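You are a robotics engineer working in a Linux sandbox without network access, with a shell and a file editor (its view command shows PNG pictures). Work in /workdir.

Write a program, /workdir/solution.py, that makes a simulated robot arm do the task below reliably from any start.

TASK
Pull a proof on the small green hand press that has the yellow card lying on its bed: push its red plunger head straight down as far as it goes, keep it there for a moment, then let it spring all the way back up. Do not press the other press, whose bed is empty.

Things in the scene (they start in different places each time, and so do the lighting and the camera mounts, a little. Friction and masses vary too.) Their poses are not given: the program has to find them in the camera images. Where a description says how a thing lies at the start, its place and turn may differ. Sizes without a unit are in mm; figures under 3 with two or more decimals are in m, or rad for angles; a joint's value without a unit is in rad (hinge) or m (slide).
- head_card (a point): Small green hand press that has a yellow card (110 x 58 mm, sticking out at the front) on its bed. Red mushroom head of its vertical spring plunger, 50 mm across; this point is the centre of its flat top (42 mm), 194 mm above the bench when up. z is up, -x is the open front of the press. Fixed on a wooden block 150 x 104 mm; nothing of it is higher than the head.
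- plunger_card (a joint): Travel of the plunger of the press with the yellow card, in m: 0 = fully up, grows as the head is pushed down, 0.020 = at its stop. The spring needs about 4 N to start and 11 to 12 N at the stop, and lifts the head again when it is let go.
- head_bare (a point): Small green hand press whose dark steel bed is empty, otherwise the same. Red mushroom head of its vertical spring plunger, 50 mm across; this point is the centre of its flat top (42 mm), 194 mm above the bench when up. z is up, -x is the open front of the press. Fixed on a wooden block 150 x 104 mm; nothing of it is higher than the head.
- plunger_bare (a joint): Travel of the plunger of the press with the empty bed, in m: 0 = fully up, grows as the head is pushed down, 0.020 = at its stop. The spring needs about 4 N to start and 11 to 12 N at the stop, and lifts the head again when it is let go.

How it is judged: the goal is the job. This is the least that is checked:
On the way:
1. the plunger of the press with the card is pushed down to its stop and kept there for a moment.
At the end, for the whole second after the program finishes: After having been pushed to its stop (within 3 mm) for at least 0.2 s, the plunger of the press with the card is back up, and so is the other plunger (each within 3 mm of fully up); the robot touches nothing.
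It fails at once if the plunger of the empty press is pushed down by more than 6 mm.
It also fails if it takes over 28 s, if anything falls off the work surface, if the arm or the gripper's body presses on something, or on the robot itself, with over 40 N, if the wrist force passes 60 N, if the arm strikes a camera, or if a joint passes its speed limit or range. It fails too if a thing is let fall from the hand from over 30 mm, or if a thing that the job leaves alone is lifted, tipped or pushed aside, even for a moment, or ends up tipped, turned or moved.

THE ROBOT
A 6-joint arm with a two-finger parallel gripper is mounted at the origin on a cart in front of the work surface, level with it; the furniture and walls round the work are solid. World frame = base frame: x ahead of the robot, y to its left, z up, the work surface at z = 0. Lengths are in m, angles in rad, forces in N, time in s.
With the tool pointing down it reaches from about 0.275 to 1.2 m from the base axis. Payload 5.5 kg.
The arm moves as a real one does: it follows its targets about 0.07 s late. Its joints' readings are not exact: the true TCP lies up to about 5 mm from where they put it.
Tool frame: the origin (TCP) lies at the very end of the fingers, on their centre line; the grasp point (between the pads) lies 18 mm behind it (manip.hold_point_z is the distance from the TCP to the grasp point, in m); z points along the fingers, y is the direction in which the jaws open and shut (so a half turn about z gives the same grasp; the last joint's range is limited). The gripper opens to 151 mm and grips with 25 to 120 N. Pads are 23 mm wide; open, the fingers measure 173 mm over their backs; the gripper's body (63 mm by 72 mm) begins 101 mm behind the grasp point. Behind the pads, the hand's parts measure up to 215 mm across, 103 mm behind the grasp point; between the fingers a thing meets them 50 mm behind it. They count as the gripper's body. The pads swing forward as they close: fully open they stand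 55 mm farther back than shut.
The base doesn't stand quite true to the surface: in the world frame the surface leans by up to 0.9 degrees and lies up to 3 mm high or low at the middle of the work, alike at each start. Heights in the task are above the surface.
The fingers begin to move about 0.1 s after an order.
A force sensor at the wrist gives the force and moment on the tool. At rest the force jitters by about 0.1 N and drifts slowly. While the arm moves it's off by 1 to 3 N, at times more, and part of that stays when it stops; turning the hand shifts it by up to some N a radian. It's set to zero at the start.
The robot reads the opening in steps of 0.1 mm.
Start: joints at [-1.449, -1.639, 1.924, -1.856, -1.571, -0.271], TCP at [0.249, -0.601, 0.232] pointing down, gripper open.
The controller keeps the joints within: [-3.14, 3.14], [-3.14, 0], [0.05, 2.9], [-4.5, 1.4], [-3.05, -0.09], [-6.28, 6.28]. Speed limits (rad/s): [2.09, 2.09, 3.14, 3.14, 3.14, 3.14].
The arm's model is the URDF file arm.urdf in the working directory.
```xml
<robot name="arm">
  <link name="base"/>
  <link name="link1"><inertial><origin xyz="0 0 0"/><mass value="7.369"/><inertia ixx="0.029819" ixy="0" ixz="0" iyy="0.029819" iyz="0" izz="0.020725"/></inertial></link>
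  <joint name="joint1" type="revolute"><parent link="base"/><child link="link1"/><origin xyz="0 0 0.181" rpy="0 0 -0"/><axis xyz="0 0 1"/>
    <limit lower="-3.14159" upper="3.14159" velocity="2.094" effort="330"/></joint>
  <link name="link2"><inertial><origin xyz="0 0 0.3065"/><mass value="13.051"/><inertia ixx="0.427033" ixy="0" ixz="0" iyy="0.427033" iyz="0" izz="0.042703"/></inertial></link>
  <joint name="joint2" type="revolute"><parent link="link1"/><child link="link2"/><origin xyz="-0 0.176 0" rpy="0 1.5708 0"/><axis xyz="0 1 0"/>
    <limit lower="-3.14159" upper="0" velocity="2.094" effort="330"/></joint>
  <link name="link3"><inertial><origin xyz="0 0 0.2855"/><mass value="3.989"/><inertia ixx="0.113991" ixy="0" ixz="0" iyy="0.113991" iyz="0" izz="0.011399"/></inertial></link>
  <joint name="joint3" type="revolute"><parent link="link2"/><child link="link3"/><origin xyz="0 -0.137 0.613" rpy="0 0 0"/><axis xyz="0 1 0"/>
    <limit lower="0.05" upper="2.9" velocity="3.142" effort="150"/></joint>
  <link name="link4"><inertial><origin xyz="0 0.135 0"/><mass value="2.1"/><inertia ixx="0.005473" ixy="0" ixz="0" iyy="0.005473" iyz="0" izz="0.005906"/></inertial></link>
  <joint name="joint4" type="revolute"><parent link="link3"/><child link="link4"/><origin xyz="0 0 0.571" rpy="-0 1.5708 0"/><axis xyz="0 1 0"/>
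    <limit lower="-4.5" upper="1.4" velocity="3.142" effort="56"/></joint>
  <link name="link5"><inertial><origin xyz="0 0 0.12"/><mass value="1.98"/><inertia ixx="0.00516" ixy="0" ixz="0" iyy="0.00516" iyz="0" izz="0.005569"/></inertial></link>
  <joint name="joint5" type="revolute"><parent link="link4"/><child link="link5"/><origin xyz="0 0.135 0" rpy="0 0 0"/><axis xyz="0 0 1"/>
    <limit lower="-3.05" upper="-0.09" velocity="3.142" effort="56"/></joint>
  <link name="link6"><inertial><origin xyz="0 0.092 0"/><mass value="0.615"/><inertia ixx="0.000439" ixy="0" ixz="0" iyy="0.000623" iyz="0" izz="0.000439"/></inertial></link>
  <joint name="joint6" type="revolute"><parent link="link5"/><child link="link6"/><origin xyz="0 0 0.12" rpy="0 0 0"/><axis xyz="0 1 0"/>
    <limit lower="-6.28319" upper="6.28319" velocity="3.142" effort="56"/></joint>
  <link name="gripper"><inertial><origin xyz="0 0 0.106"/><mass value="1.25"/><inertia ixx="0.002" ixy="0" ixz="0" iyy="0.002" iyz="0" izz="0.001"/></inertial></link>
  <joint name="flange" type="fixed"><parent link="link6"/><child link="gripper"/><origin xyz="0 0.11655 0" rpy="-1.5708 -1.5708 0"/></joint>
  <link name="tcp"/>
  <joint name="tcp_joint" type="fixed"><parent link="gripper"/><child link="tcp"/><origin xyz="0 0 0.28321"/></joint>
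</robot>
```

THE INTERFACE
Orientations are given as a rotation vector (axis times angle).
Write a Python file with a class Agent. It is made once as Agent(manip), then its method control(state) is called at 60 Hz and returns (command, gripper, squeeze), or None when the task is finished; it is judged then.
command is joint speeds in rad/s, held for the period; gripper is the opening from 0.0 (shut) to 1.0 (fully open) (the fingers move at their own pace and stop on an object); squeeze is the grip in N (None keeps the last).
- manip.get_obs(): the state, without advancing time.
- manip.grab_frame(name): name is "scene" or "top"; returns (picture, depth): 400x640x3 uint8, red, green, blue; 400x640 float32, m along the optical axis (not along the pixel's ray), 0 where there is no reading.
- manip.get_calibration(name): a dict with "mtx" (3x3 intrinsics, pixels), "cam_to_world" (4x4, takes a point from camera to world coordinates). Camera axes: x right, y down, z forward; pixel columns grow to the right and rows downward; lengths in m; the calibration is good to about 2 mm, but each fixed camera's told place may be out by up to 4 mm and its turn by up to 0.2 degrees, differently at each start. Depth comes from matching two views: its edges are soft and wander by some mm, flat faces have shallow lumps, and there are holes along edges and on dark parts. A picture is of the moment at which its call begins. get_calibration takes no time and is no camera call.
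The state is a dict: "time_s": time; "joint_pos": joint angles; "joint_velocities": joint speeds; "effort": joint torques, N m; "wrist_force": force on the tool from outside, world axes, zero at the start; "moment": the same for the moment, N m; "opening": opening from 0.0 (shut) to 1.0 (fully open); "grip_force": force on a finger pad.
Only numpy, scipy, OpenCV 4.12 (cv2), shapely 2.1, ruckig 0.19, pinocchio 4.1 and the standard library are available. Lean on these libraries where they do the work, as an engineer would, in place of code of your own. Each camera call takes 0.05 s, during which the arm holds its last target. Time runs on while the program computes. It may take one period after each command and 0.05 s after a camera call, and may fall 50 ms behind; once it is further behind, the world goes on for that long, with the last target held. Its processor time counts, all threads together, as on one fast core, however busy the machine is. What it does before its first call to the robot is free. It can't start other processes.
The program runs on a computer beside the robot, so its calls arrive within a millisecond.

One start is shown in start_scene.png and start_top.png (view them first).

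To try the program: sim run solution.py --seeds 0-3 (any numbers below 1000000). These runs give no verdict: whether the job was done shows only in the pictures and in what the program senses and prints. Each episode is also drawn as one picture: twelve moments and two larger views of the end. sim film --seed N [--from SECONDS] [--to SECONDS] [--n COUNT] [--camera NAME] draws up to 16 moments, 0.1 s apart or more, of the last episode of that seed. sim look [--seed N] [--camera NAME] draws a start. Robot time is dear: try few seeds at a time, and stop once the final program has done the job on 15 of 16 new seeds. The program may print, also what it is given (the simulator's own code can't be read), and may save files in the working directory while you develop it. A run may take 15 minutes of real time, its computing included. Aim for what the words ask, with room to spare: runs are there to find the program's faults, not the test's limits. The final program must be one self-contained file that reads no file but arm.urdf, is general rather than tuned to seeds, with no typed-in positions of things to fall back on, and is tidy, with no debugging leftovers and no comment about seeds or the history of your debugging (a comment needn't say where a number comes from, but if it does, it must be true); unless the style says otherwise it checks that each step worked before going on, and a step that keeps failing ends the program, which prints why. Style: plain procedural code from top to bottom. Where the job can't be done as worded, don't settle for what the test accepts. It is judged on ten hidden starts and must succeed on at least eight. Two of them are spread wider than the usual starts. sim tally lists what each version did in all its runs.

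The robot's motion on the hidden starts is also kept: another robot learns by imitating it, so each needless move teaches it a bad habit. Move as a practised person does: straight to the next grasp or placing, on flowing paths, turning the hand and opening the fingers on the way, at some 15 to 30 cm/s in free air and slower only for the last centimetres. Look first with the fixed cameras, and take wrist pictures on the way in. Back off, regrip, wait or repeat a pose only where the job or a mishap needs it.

View /workdir/start_scene.png

View /workdir/start_top.png

```bash
cd /workdir; ls -la; sim --help; cat arm.urdf | head -5
```

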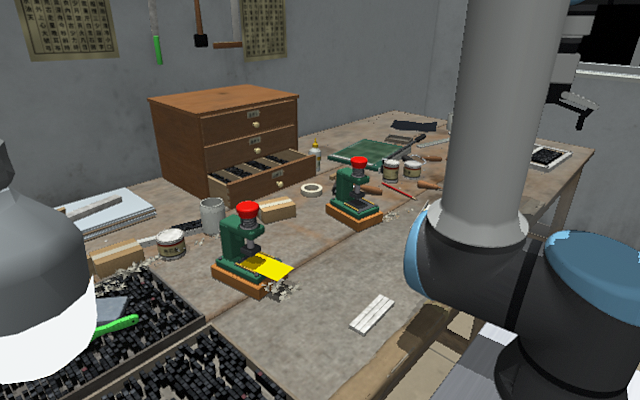

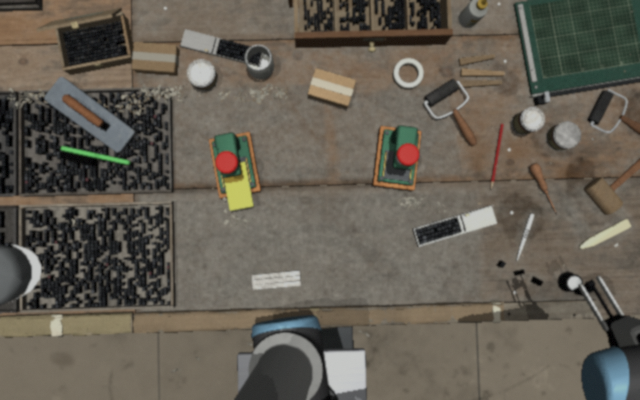

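```text
total 724
drwxr-xr-x  3 agent agent   4096 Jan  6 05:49 .
drwxr-xr-x 23 root  root    4096 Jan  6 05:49 ..
-rw-r--r--  1 agent agent   2863 Jan  1  1970 arm.urdf
drwxr-xr-x  2 agent agent   4096 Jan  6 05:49 pics
-rw-r--r--  1 agent agent 382465 Jan  1  1970 start_scene.png
-rw-r--r--  1 agent agent 338402 Jan  1  1970 start_top.png
usage: sim [-h] {run,look,film,tally} ...

positional arguments:
  {run,look,film,tally}

options:
  -h, --help            show this help message and exit
<robot name="arm">
  <link name="base"/>
  <link name="link1"><inertial><origin xyz="0 0 0"/><mass value="7.369"/><inertia ixx="0.029819" ixy="0" ixz="0" iyy="0.029819" iyz="0" izz="0.020725"/></inertial></link>
  <joint name="joint1" type="revolute"><parent link="base"/><child link="link1"/><origin xyz="0 0 0.181" rpy="0 0 -0"/><axis xyz="0 0 1"/>
    <limit lower="-3.14159" upper="3.14159" velocity="2.094" effort="330"/></joint>
```

```bash
cd /workdir; sim run --help; sim look --help; sim film --help; ls pics; for s in 1 2 3 4 5 6; do sim look --seed $s; done; python3 -c "import pinocchio, ruckig, cv2; print('ok')"
```

```text
usage: sim run [-h] [--seeds SEEDS] [--film] program

positional arguments:
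  program

options:
  -h, --help     show this help message and exit
  --seeds SEEDS
  --film
usage: sim look [-h] [--seed SEED] [--camera CAMERA]

options:
  -h, --help       show this help message and exit
  --seed SEED
  --camera CAMERA
usage: sim film [-h] [--seed SEED] [--from START] [--to STOP] [--n N]
                [--camera CAMERA]

options:
  -h, --help       show this help message and exit
  --seed SEED
  --from START
  --to STOP
  --n N
  --camera CAMERA
picture: /workdir/pics/look_1.png
picture: /workdir/pics/look_2.png
picture: /workdir/pics/look_3.png
picture: /workdir/pics/look_4.png
picture: /workdir/pics/look_5.png
picture: /workdir/pics/look_6.png
ok
```

```bash
cd /workdir; mkdir -p data; cat > cap.py <<'E'
import numpy as np, pickle, time
class Agent:
    def __init__(s, manip):
        s.m=manip
        d={}
        for n in ("top","scene"):
            d[n]=manip.grab_frame(n); d[n+"_cal"]=manip.get_calibration(n)
        d['obs']=manip.get_obs()
        print(d['obs'], d['top_cal'], d['scene_cal'], [a for a in dir(manip) if a[0]!='_'])
        pickle.dump(d,open(f"/workdir/data/{time.time_ns()}.pkl","wb"))
    def control(s,st): return None
E
sim run cap.py --seeds 0-5; ls data; python3 -c "
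import cv2,numpy as np
ims=[cv2.imread(f'pics/look_{i}.png') for i in range(1,7)]
print(ims[0].shape)
cv2.imwrite('m.png',np.vstack(ims[:3]) if ims[0].shape[1]>700 else np.vstack([np.hstack(ims[i:i+2]) for i in (0,2,4)]))"
```

View /workdir/m.png

```text
seed 0: ran (1.4 s)
  peaks (forces smoothed over 0.04 s; joint_speed as a share of its limit): {'wrist_N': 0.03, 'joint_speed': 0.0}
  printed:
    {'time_s': 0.1, 'joint_pos': array([-1.44899705, -1.63872133,  1.92418835, -1.85632823, -1.570839  ,
           -0.27097498]), 'joint_velocities': array([ 0.00062262,  0.00019766, -0.00020792,  0.00067946, -0.00081765,
            0.00043128]), 'effort': array([-3.76447096e-01, -3.97612537e+01, -4.72413503e+01, -4.53454047e+00,
           -4.79170941e-02,  4.36707908e-03]), 'wrist_force': array([ 0.00921251, -0.0858853 ,  0.05188758]), 'moment': array([-0.00486915,  0.00716309,  0.00177599]), 'grip_force': 0.0, 'opening': 1.0000994694960212} {'mtx': array([[585.45660133,   0.        , 316.4897144 ],
           [  0.        , 585.45660133, 195.5827521 ],
           [  0.        ,   0.        ,   1.        ]]), 'cam_to_world': array([[ 0.00411393, -0.9978474 ,  0.06544952,  0.47205473],
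           [-0.99998587, -0.0038847 ,  0.0036292 , -0.02993849],
           [-0.00336714, -0.06546352, -0.99784928,  1.45848943],
           [ 0.        ,  0.        ,  0.        ,  1.        ]])} {'mtx': array([[384.69147531,   0.        , 321.81899951],
           [  0.        , 384.69147531, 197.16317772],
           [  0.        ,   0.        ,   1.        ]]), 'cam_to_world': array([[-0.76976882, -0.25588911,  0.58478776, -0.00711161],
           [-0.63755691,  0.35307658, -0.68473215,  0.56953244],
           [-0.03125936, -0.89992094, -0.43493121,  0.54051   ],
           [ 0.        ,  0.        ,  0.        ,  1.        ]])} ['IKError', 'get_calibration', 'get_obs', 'grab_frame', 'hold_point_z']
seed 1: ran (1.4 s)
  peaks (forces smoothed over 0.04 s; joint_speed as a share of its limit): {'wrist_N': 0.03, 'joint_speed': 0.0}
  printed:
    {'time_s': 0.1, 'joint_pos': array([-1.44899793, -1.63868677,  1.92419634, -1.85626228, -1.57079781,
           -0.27105946]), 'joint_velocities': array([-0.00032478, -0.00043557, -0.00062506,  0.00014845, -0.00030146,
            0.00023132]), 'effort': array([-3.96048425e-01, -3.97484168e+01, -4.72308640e+01, -4.53460010e+00,
           -4.33804885e-02,  5.83817127e-03]), 'wrist_force': array([ 0.16570754, -0.01958921,  0.0485168 ]), 'moment': array([ 0.00457334, -0.00784375,  0.0008662 ]), 'grip_force': 0.0, 'opening': 1.0000994694960212} {'mtx': array([[585.45660133,   0.        , 316.4897144 ],
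           [  0.        , 585.45660133, 195.5827521 ],
           [  0.        ,   0.        ,   1.        ]]), 'cam_to_world': array([[-0.01940724, -0.99898282,  0.04070243,  0.47431949],
           [-0.99980965,  0.01930935, -0.00279672, -0.0413693 ],
           [ 0.00200794, -0.04074896, -0.9991674 ,  1.45554746],
           [ 0.        ,  0.        ,  0.        ,  1.        ]])} {'mtx': array([[384.69147531,   0.        , 321.81899951],
           [  0.        , 384.69147531, 197.16317772],
           [  0.        ,   0.        ,   1.        ]]), 'cam_to_world': array([[-0.74179216, -0.28727379,  0.60598528,  0.0081703 ],
           [-0.67053246,  0.33310983, -0.66289069,  0.58730949],
           [-0.01142854, -0.89805992, -0.43972466,  0.54526293],
           [ 0.        ,  0.        ,  0.        ,  1.        ]])} ['IKError', 'get_calibration', 'get_obs', 'grab_frame', 'hold_point_z']
seed 2: ran (1.4 s)
  peaks (forces smoothed over 0.04 s; joint_speed as a share of its limit): {'wrist_N': 0.03, 'joint_speed': 0.0}
  printed:
    {'time_s': 0.1, 'joint_pos': array([-1.44895102, -1.63869562,  1.9242146 , -1.85630699, -1.5708145 ,
           -0.27103047]), 'joint_velocities': array([ 6.51884001e-04, -6.58507152e-05, -1.04174742e-05,  3.22300393e-04,
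           -8.16305370e-05,  5.08046332e-04]), 'effort': array([-3.83743984e-01, -3.97638123e+01, -4.72370925e+01, -4.56179511e+00,
           -3.78457995e-02, -4.01988357e-03]), 'wrist_force': array([ 0.06237344, -0.0514545 , -0.13219667]), 'moment': array([-0.00295026, -0.01953915,  0.01031095]), 'grip_force': 0.0, 'opening': 1.0000994694960212} {'mtx': array([[585.45660133,   0.        , 316.4897144 ],
           [  0.        , 585.45660133, 195.5827521 ],
           [  0.        ,   0.        ,   1.        ]]), 'cam_to_world': array([[-0.02907502, -0.99764973,  0.06204562,  0.45870173],
           [-0.99953439,  0.0295924 ,  0.00743588, -0.04807169],
           [-0.00925449, -0.06180054, -0.99804561,  1.48206861],
           [ 0.        ,  0.        ,  0.        ,  1.        ]])} {'mtx': array([[384.69147531,   0.        , 321.81899951],
           [  0.        , 384.69147531, 197.16317772],
           [  0.        ,   0.        ,   1.        ]]), 'cam_to_world': array([[-0.750678  , -0.29022214,  0.59350961, -0.01118987],
           [-0.66065199,  0.33605787, -0.67127048,  0.56756766],
           [-0.00463602, -0.89601128, -0.44400709,  0.55105452],
           [ 0.        ,  0.        ,  0.        ,  1.        ]])} ['IKError', 'get_calibration', 'get_obs', 'grab_frame', 'hold_point_z']
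seed 3: ran (1.4 s)
  peaks (forces smoothed over 0.04 s; joint_speed as a share of its limit): {'wrist_N': 0.03, 'joint_speed': 0.0}
  printed:
    {'time_s': 0.1, 'joint_pos': array([-1.44899439, -1.63871277,  1.92417387, -1.85631126, -1.57079203,
           -0.27103038]), 'joint_velocities': array([ 0.0007053 ,  0.00060405, -0.00025851,  0.00049103, -0.0001119 ,
           -0.00036158]), 'effort': array([-3.88867653e-01, -3.97577877e+01, -4.72423004e+01, -4.53558548e+00,
           -4.16220314e-02, -1.47353140e-03]), 'wrist_force': array([-0.06746565, -0.00527989, -0.03080824]), 'moment': array([ 0.00157934,  0.00264255, -0.01536307]), 'grip_force': 0.0, 'opening': 1.0000994694960212} {'mtx': array([[585.45660133,   0.        , 316.4897144 ],
           [  0.        , 585.45660133, 195.5827521 ],
           [  0.        ,   0.        ,   1.        ]]), 'cam_to_world': array([[-0.01256085, -0.99873817,  0.048624  ,  0.47420848],
           [-0.9998779 ,  0.01299752,  0.00867491, -0.04859896],
           [-0.00929596, -0.0485091 , -0.99877948,  1.47748423],
           [ 0.        ,  0.        ,  0.        ,  1.        ]])} {'mtx': array([[384.69147531,   0.        , 321.81899951],
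           [  0.        , 384.69147531, 197.16317772],
           [  0.        ,   0.        ,   1.        ]]), 'cam_to_world': array([[-0.7395408 , -0.3042859 ,  0.60040777, -0.00230906],
           [-0.67296984,  0.31593125, -0.66880419,  0.57877103],
           [ 0.0138201 , -0.89866431, -0.43841928,  0.55527603],
           [ 0.        ,  0.        ,  0.        ,  1.        ]])} ['IKError', 'get_calibration', 'get_obs', 'grab_frame', 'hold_point_z']
seed 4: ran (1.4 s)
  peaks (forces smoothed over 0.04 s; joint_speed as a share of its limit): {'wrist_N': 0.03, 'joint_speed': 0.0}
  printed:
    {'time_s': 0.1, 'joint_pos': array([-1.44899161, -1.63865958,  1.92419526, -1.8562908 , -1.57083011,
           -0.27098232]), 'joint_velocities': array([-3.94397094e-04, -8.41060066e-05, -4.59382430e-04,  3.89394968e-04,
           -5.51030753e-04,  4.20171294e-04]), 'effort': array([-3.92254167e-01, -3.97689718e+01, -4.72481794e+01, -4.53469383e+00,
           -3.61687044e-02,  5.01053285e-03]), 'wrist_force': array([-0.05805693, -0.01996872, -0.00058105]), 'moment': array([-0.02180822, -0.00328023,  0.01483553]), 'grip_force': 0.0, 'opening': 1.0000994694960212} {'mtx': array([[585.45660133,   0.        , 316.4897144 ],
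           [  0.        , 585.45660133, 195.5827521 ],
           [  0.        ,   0.        ,   1.        ]]), 'cam_to_world': array([[-0.03164524, -0.99721532,  0.06752909,  0.47611239],
           [-0.99949795,  0.03146772, -0.00369106, -0.04285944],
           [ 0.00155579, -0.067612  , -0.99771048,  1.45302094],
           [ 0.        ,  0.        ,  0.        ,  1.        ]])} {'mtx': array([[384.69147531,   0.        , 321.81899951],
           [  0.        , 384.69147531, 197.16317772],
           [  0.        ,   0.        ,   1.        ]]), 'cam_to_world': array([[-7.53343739e-01, -2.97745279e-01,  5.86362482e-01,
             4.34250697e-03],
           [-6.57626464e-01,  3.42170690e-01, -6.71153226e-01,
             5.90137365e-01],
           [-8.03350221e-04, -8.91216566e-01, -4.53577322e-01,
             5.65123557e-01],
           [ 0.00000000e+00,  0.00000000e+00,  0.00000000e+00,
             1.00000000e+00]])} ['IKError', 'get_calibration', 'get_obs', 'grab_frame', 'hold_point_z']
seed 5: ran (1.4 s)
  peaks (forces smoothed over 0.04 s; joint_speed as a share of its limit): {'wrist_N': 0.03, 'joint_speed': 0.0}
  printed:
    {'time_s': 0.1, 'joint_pos': array([-1.44904598, -1.63867695,  1.92417847, -1.85628875, -1.57077487,
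           -0.27099511]), 'joint_velocities': array([ 9.22720382e-05,  1.07394647e-04, -1.48053144e-04, -3.54232699e-04,
           -6.73932296e-04, -1.57619822e-04]), 'effort': array([-3.81161090e-01, -3.97682436e+01, -4.72336019e+01, -4.53797442e+00,
           -4.87876731e-02,  3.00807074e-03]), 'wrist_force': array([ 0.06657392,  0.04509201, -0.05437817]), 'moment': array([-0.00160664,  0.00251099, -0.00662096]), 'grip_force': 0.0, 'opening': 1.0000994694960212} {'mtx': array([[585.45660133,   0.        , 316.4897144 ],
           [  0.        , 585.45660133, 195.5827521 ],
           [  0.        ,   0.        ,   1.        ]]), 'cam_to_world': array([[-1.85276328e-02, -9.97144802e-01,  7.32049967e-02,
             4.49752540e-01],
           [-9.99824839e-01,  1.86718466e-02,  1.28607754e-03,
            -4.24608435e-02],
           [-2.64927801e-03, -7.31683461e-02, -9.97316086e-01,
             1.48230900e+00],
           [ 0.00000000e+00,  0.00000000e+00,  0.00000000e+00,
             1.00000000e+00]])} {'mtx': array([[384.69147531,   0.        , 321.81899951],
           [  0.        , 384.69147531, 197.16317772],
           [  0.        ,   0.        ,   1.        ]]), 'cam_to_world': array([[-0.74280223, -0.259132  ,  0.61732929, -0.00117444],
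           [-0.66923301,  0.31394354, -0.67347356,  0.59591693],
           [-0.019288  , -0.9133948 , -0.40661765,  0.54277289],
           [ 0.        ,  0.        ,  0.        ,  1.        ]])} ['IKError', 'get_calibration', 'get_obs', 'grab_frame', 'hold_point_z']
6 run
1799214612275364341.pkl
1799214612323445111.pkl
1799214612586746290.pkl
1799214613599126957.pkl
1799214617635111120.pkl
1799214617997916251.pkl
(400, 640, 3)
```

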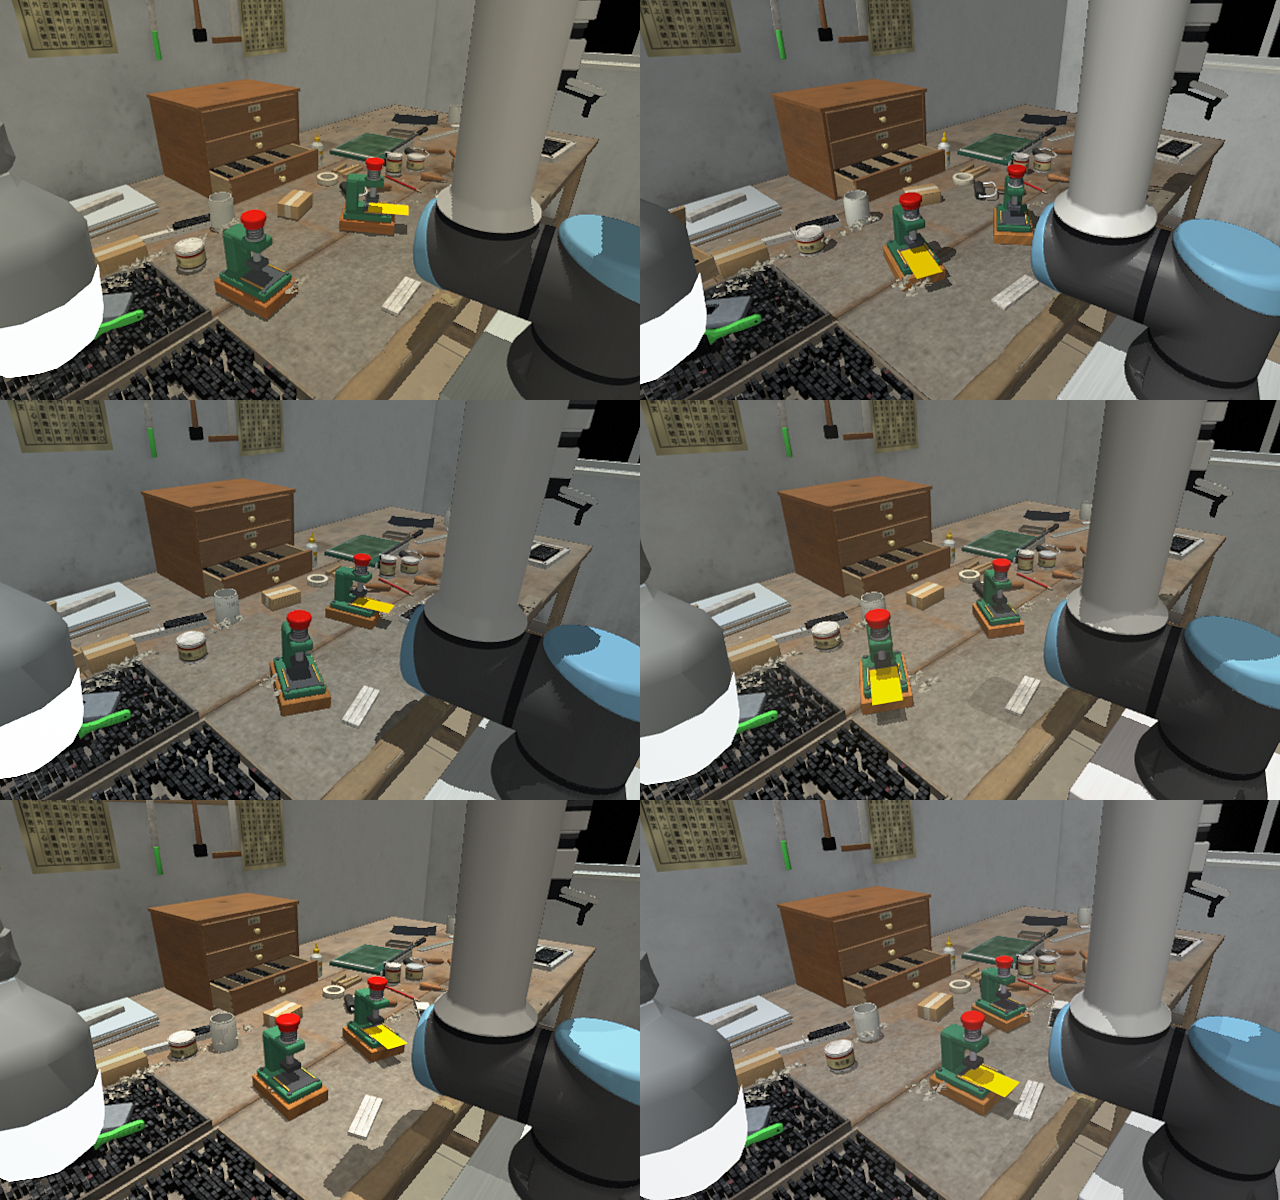

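```bash
cd /workdir; cat > an.py <<'E'
import pickle,glob,cv2,numpy as np
np.set_printoptions(precision=4,suppress=True,linewidth=160)
def cloud(d,c):
    K=c['mtx'];T=c['cam_to_world'];v,u=np.indices(d.shape)
    p=np.stack([(u-K[0,2])/K[0,0]*d,(v-K[1,2])/K[1,1]*d,d],-1)
    return p@T[:3,:3].T+T[:3,3]
rows=[]
for f in sorted(glob.glob('data/*.pkl')):
    D=pickle.load(open(f,'rb'));print(f)
    for n in('top','scene'):
        im,d=D[n];P=cloud(d,D[n+'_cal']);h=cv2.cvtColor(im,cv2.COLOR_RGB2HSV)
        red=((h[...,0]<8)|(h[...,0]>172))&(h[...,1]>150)&(h[...,2]>60)
        yel=(h[...,0]>20)&(h[...,0]<36)&(h[...,1]>130)&(h[...,2]>90)
        for nm,m in(('red',red),('yel',yel)):
            N,L,S,C=cv2.connectedComponentsWithStats(m.astype('u1'))
            for i in range(1,N):
                if S[i,4]<40: continue
                k=(L==i)&(d>0)
                if k.any(): print(' ',n,nm,S[i],k.sum(),np.median(P[k],0),np.percentile(P[k][:,2],[10,50,90]),np.median(h[L==i],0))
        if n=='top':
            z=cv2.applyColorMap(np.clip(P[...,2]/.3*255,0,255).astype('u1'),cv2.COLORMAP_TURBO);z[d==0]=0
            rows.append(np.hstack([im[...,::-1],z]))
cv2.imwrite('m.png',np.vstack(rows[:4]))
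E
python3 an.py
```

View /workdir/m.png

```text
data/1799214612275364341.pkl
  top red [503 130   9  41  82] 82 [ 0.6563 -0.5185 -0.0015] [-0.0051 -0.0015  0.0026] [  1.  164.5 124. ]
  top red [402 160  22  22 381] 353 [ 0.5907 -0.2488  0.1862] [0.1705 0.1862 0.1918] [  1. 180. 196.]
  top red [240 215  22  21 381] 334 [0.4742 0.1081 0.1841] [0.1649 0.1841 0.1898] [  1. 175. 203.]
  top yel [487   4   9  10  67] 67 [ 0.9822 -0.4593  0.1004] [0.0923 0.1004 0.1104] [ 21. 150. 128.]
  top yel [392 174  34  43 809] 791 [ 0.535  -0.2612  0.0502] [0.0422 0.0502 0.0609] [ 25. 138. 238.]
  scene red [353 154  18  12 176] 147 [ 0.5857 -0.2345  0.1845] [0.1728 0.1845 0.1906] [  1.  229.  155.5]
  scene red [379 178  30  16  50] 49 [ 0.6417 -0.512   0.0006] [-0.0029  0.0006  0.0058] [  4.  204.  132.5]
  scene red [287 210  25  20 398] 347 [0.4677 0.123  0.1874] [0.1719 0.1874 0.192 ] [  1.  230.  204.5]
  scene yel [352 197  43  17 373] 342 [ 0.552  -0.2584  0.0497] [0.0398 0.0497 0.0525] [ 27. 255. 240.]
data/1799214612323445111.pkl
  top red [496 128  12  56 121] 120 [ 0.6406 -0.5088  0.004 ] [-0.0009  0.004   0.0074] [  1. 167. 138.]
  top red [250 174  23  22 386] 382 [0.5671 0.0829 0.1972] [0.1739 0.1972 0.2033] [  1. 181. 191.]
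  top red [385 204  22  22 388] 342 [ 0.495  -0.2096  0.1935] [0.1757 0.1935 0.1989] [  1. 189. 181.]
  top yel [481   4   9   9  65] 64 [ 0.9806 -0.4513  0.1127] [0.1036 0.1127 0.1176] [ 21. 152. 138.]
  top yel [242 188  37  43 812] 806 [0.5143 0.1043 0.0576] [0.0456 0.0576 0.0716] [ 25. 150. 228.]
  scene red [367 164  19  15 223] 178 [ 0.4821 -0.1942  0.1773] [0.1647 0.1773 0.1834] [  1. 234. 167.]
  scene red [383 182  19  10  41] 39 [ 0.5958 -0.4925 -0.0035] [-0.0075 -0.0035 -0.0002] [  2. 196. 160.]
  scene red [259 192  23  18 329] 262 [0.5506 0.0976 0.1832] [0.1693 0.1832 0.1892] [  1. 235. 178.]
  scene yel [260 246  43  33 804] 796 [0.5174 0.1061 0.048 ] [0.0451 0.048  0.0496] [ 26. 255. 226.]
data/1799214612586746290.pkl
  top red [493 124  13  57 146] 145 [ 0.6338 -0.5054 -0.0024] [-0.0077 -0.0024  0.0017] [  2. 168. 123.]
  top red [379 175  24  23 410] 363 [ 0.5422 -0.2046  0.185 ] [0.1652 0.185  0.19  ] [  1. 190. 200.]
  top red [193 178  22  23 411] 369 [0.5446 0.1973 0.1878] [0.1579 0.1878 0.1947] [  1. 192. 196.]
  top yel [481   0   9   7  51] 44 [ 0.974  -0.4467  0.1024] [0.0926 0.1024 0.1086] [ 21. 155. 129.]
  top yel [372 190  43  40 817] 782 [ 0.4928 -0.2355  0.0462] [0.0345 0.0462 0.0567] [ 27. 148. 224.]
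  scene red [365 157  20  14 204] 168 [ 0.539  -0.1977  0.1798] [0.1639 0.1798 0.1868] [  2. 235. 170.]
  scene red [385 175  31  16  68] 68 [ 0.6399 -0.5152 -0.0072] [-0.0108 -0.0072 -0.0045] [  1. 202. 140.]
  scene red [240 210  26  20 420] 381 [0.5384 0.2024 0.1858] [0.1691 0.1858 0.1909] [  2. 235. 215.]
  scene yel [367 202  42  14 415] 377 [ 0.511  -0.2315  0.0473] [0.0412 0.0473 0.0503] [ 28. 255. 250.]
data/1799214613599126957.pkl
  top red [370 131  23  23 400] 319 [ 0.6753 -0.1654  0.1887] [0.1703 0.1887 0.1945] [  1. 188. 192.]
  top red [505 141  12  56 109] 109 [ 0.6394 -0.5118 -0.0026] [-0.0071 -0.0026  0.0018] [  1. 164. 131.]
  top red [258 171  23  22 404] 332 [0.5845 0.0758 0.1901] [0.1742 0.1901 0.1957] [  1. 183. 199.]
  top yel [495  14  10   9  69] 63 [ 0.9821 -0.4542  0.1031] [0.0941 0.1031 0.1092] [ 22. 151. 137.]
  top yel [242 188  43  40 830] 794 [0.536  0.1111 0.0512] [0.0398 0.0512 0.059 ] [ 26. 147. 235.]
  scene red [299 152  19  13 187] 110 [ 0.6584 -0.1577  0.1788] [0.1671 0.1788 0.1849] [  2. 204. 162.]
  scene red [369 175  31  14  43] 43 [ 0.6292 -0.5187 -0.007 ] [-0.0083 -0.007  -0.0053] [  0. 185. 145.]
  scene red [253 189  23  18 319] 261 [0.5688 0.086  0.1847] [0.1699 0.1847 0.1898] [  2. 212. 185.]
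  scene yel [253 244  40  32 793] 781 [0.5401 0.1022 0.0497] [0.047  0.0497 0.0518] [ 28. 249. 240.]
data/1799214617635111120.pkl
  top red [494 136  12  55 134] 134 [ 0.636  -0.5083 -0.0014] [-0.006  -0.0014  0.0035] [  2.  169.  129.5]
  top red [227 201  23  22 375] 345 [0.5133 0.1317 0.1877] [0.1608 0.1877 0.1955] [  1. 178. 181.]
  top red [359 206  22  22 374] 352 [ 0.4954 -0.158   0.1839] [0.1506 0.1839 0.1919] [  1. 172. 181.]
  top yel [481  13   9   8  51] 49 [ 0.9767 -0.4536  0.0987] [0.0784 0.0987 0.1093] [ 22. 153. 130.]
  top yel [350 211   9  20  85] 82 [ 0.4957 -0.1293  0.0567] [0.0508 0.0567 0.0734] [ 22. 149. 142.]
  scene red [367 177  47  22 287] 214 [ 0.4955 -0.1503  0.1782] [-0.      0.1782  0.1901] [  2. 234. 182.]
  scene red [275 213  26  20 380] 297 [0.5076 0.144  0.1876] [0.173  0.1876 0.1925] [  2.  235.  239.5]
  scene yel [364 222  43  28 564] 534 [ 0.4606 -0.1398  0.0504] [0.0457 0.0504 0.0534] [ 29. 255. 249.]
data/1799214617997916251.pkl
  top red [494 140  12  57 122] 120 [ 0.6292 -0.5081 -0.0023] [-0.0071 -0.0023  0.0038] [  1.  167.5 133. ]
  top red [190 188  23  23 396] 371 [0.5634 0.2008 0.1855] [0.1609 0.1855 0.1916] [  1. 178. 183.]
  top red [370 192  23  22 397] 370 [ 0.5429 -0.1886  0.1833] [0.1597 0.1833 0.1908] [  1. 176. 183.]
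  top yel [479  15   9   9  66] 53 [ 0.9741 -0.4533  0.1005] [0.0882 0.1005 0.1086] [ 23. 150. 125.]
  top yel [181 203  43  40 783] 765 [0.5144 0.2351 0.0491] [0.0378 0.0491 0.055 ] [ 31. 144. 195.]
  scene red [352 158  19  14 215] 171 [ 0.5437 -0.1771  0.1831] [0.1677 0.1831 0.1889] [  2. 208. 173.]
  scene red [377 173  30  15  53] 53 [ 0.6402 -0.5198 -0.0029] [-0.0061 -0.0029 -0.0005] [  1. 194. 169.]
  scene red [225 209  25  20 402] 334 [0.5537 0.2094 0.1896] [0.1741 0.1896 0.1943] [  2.  218.5 232. ]
  scene yel [ 229  266   34   40 1064] 1055 [0.5238 0.2304 0.0536] [0.0511 0.0536 0.0555] [ 29. 255. 238.]
```

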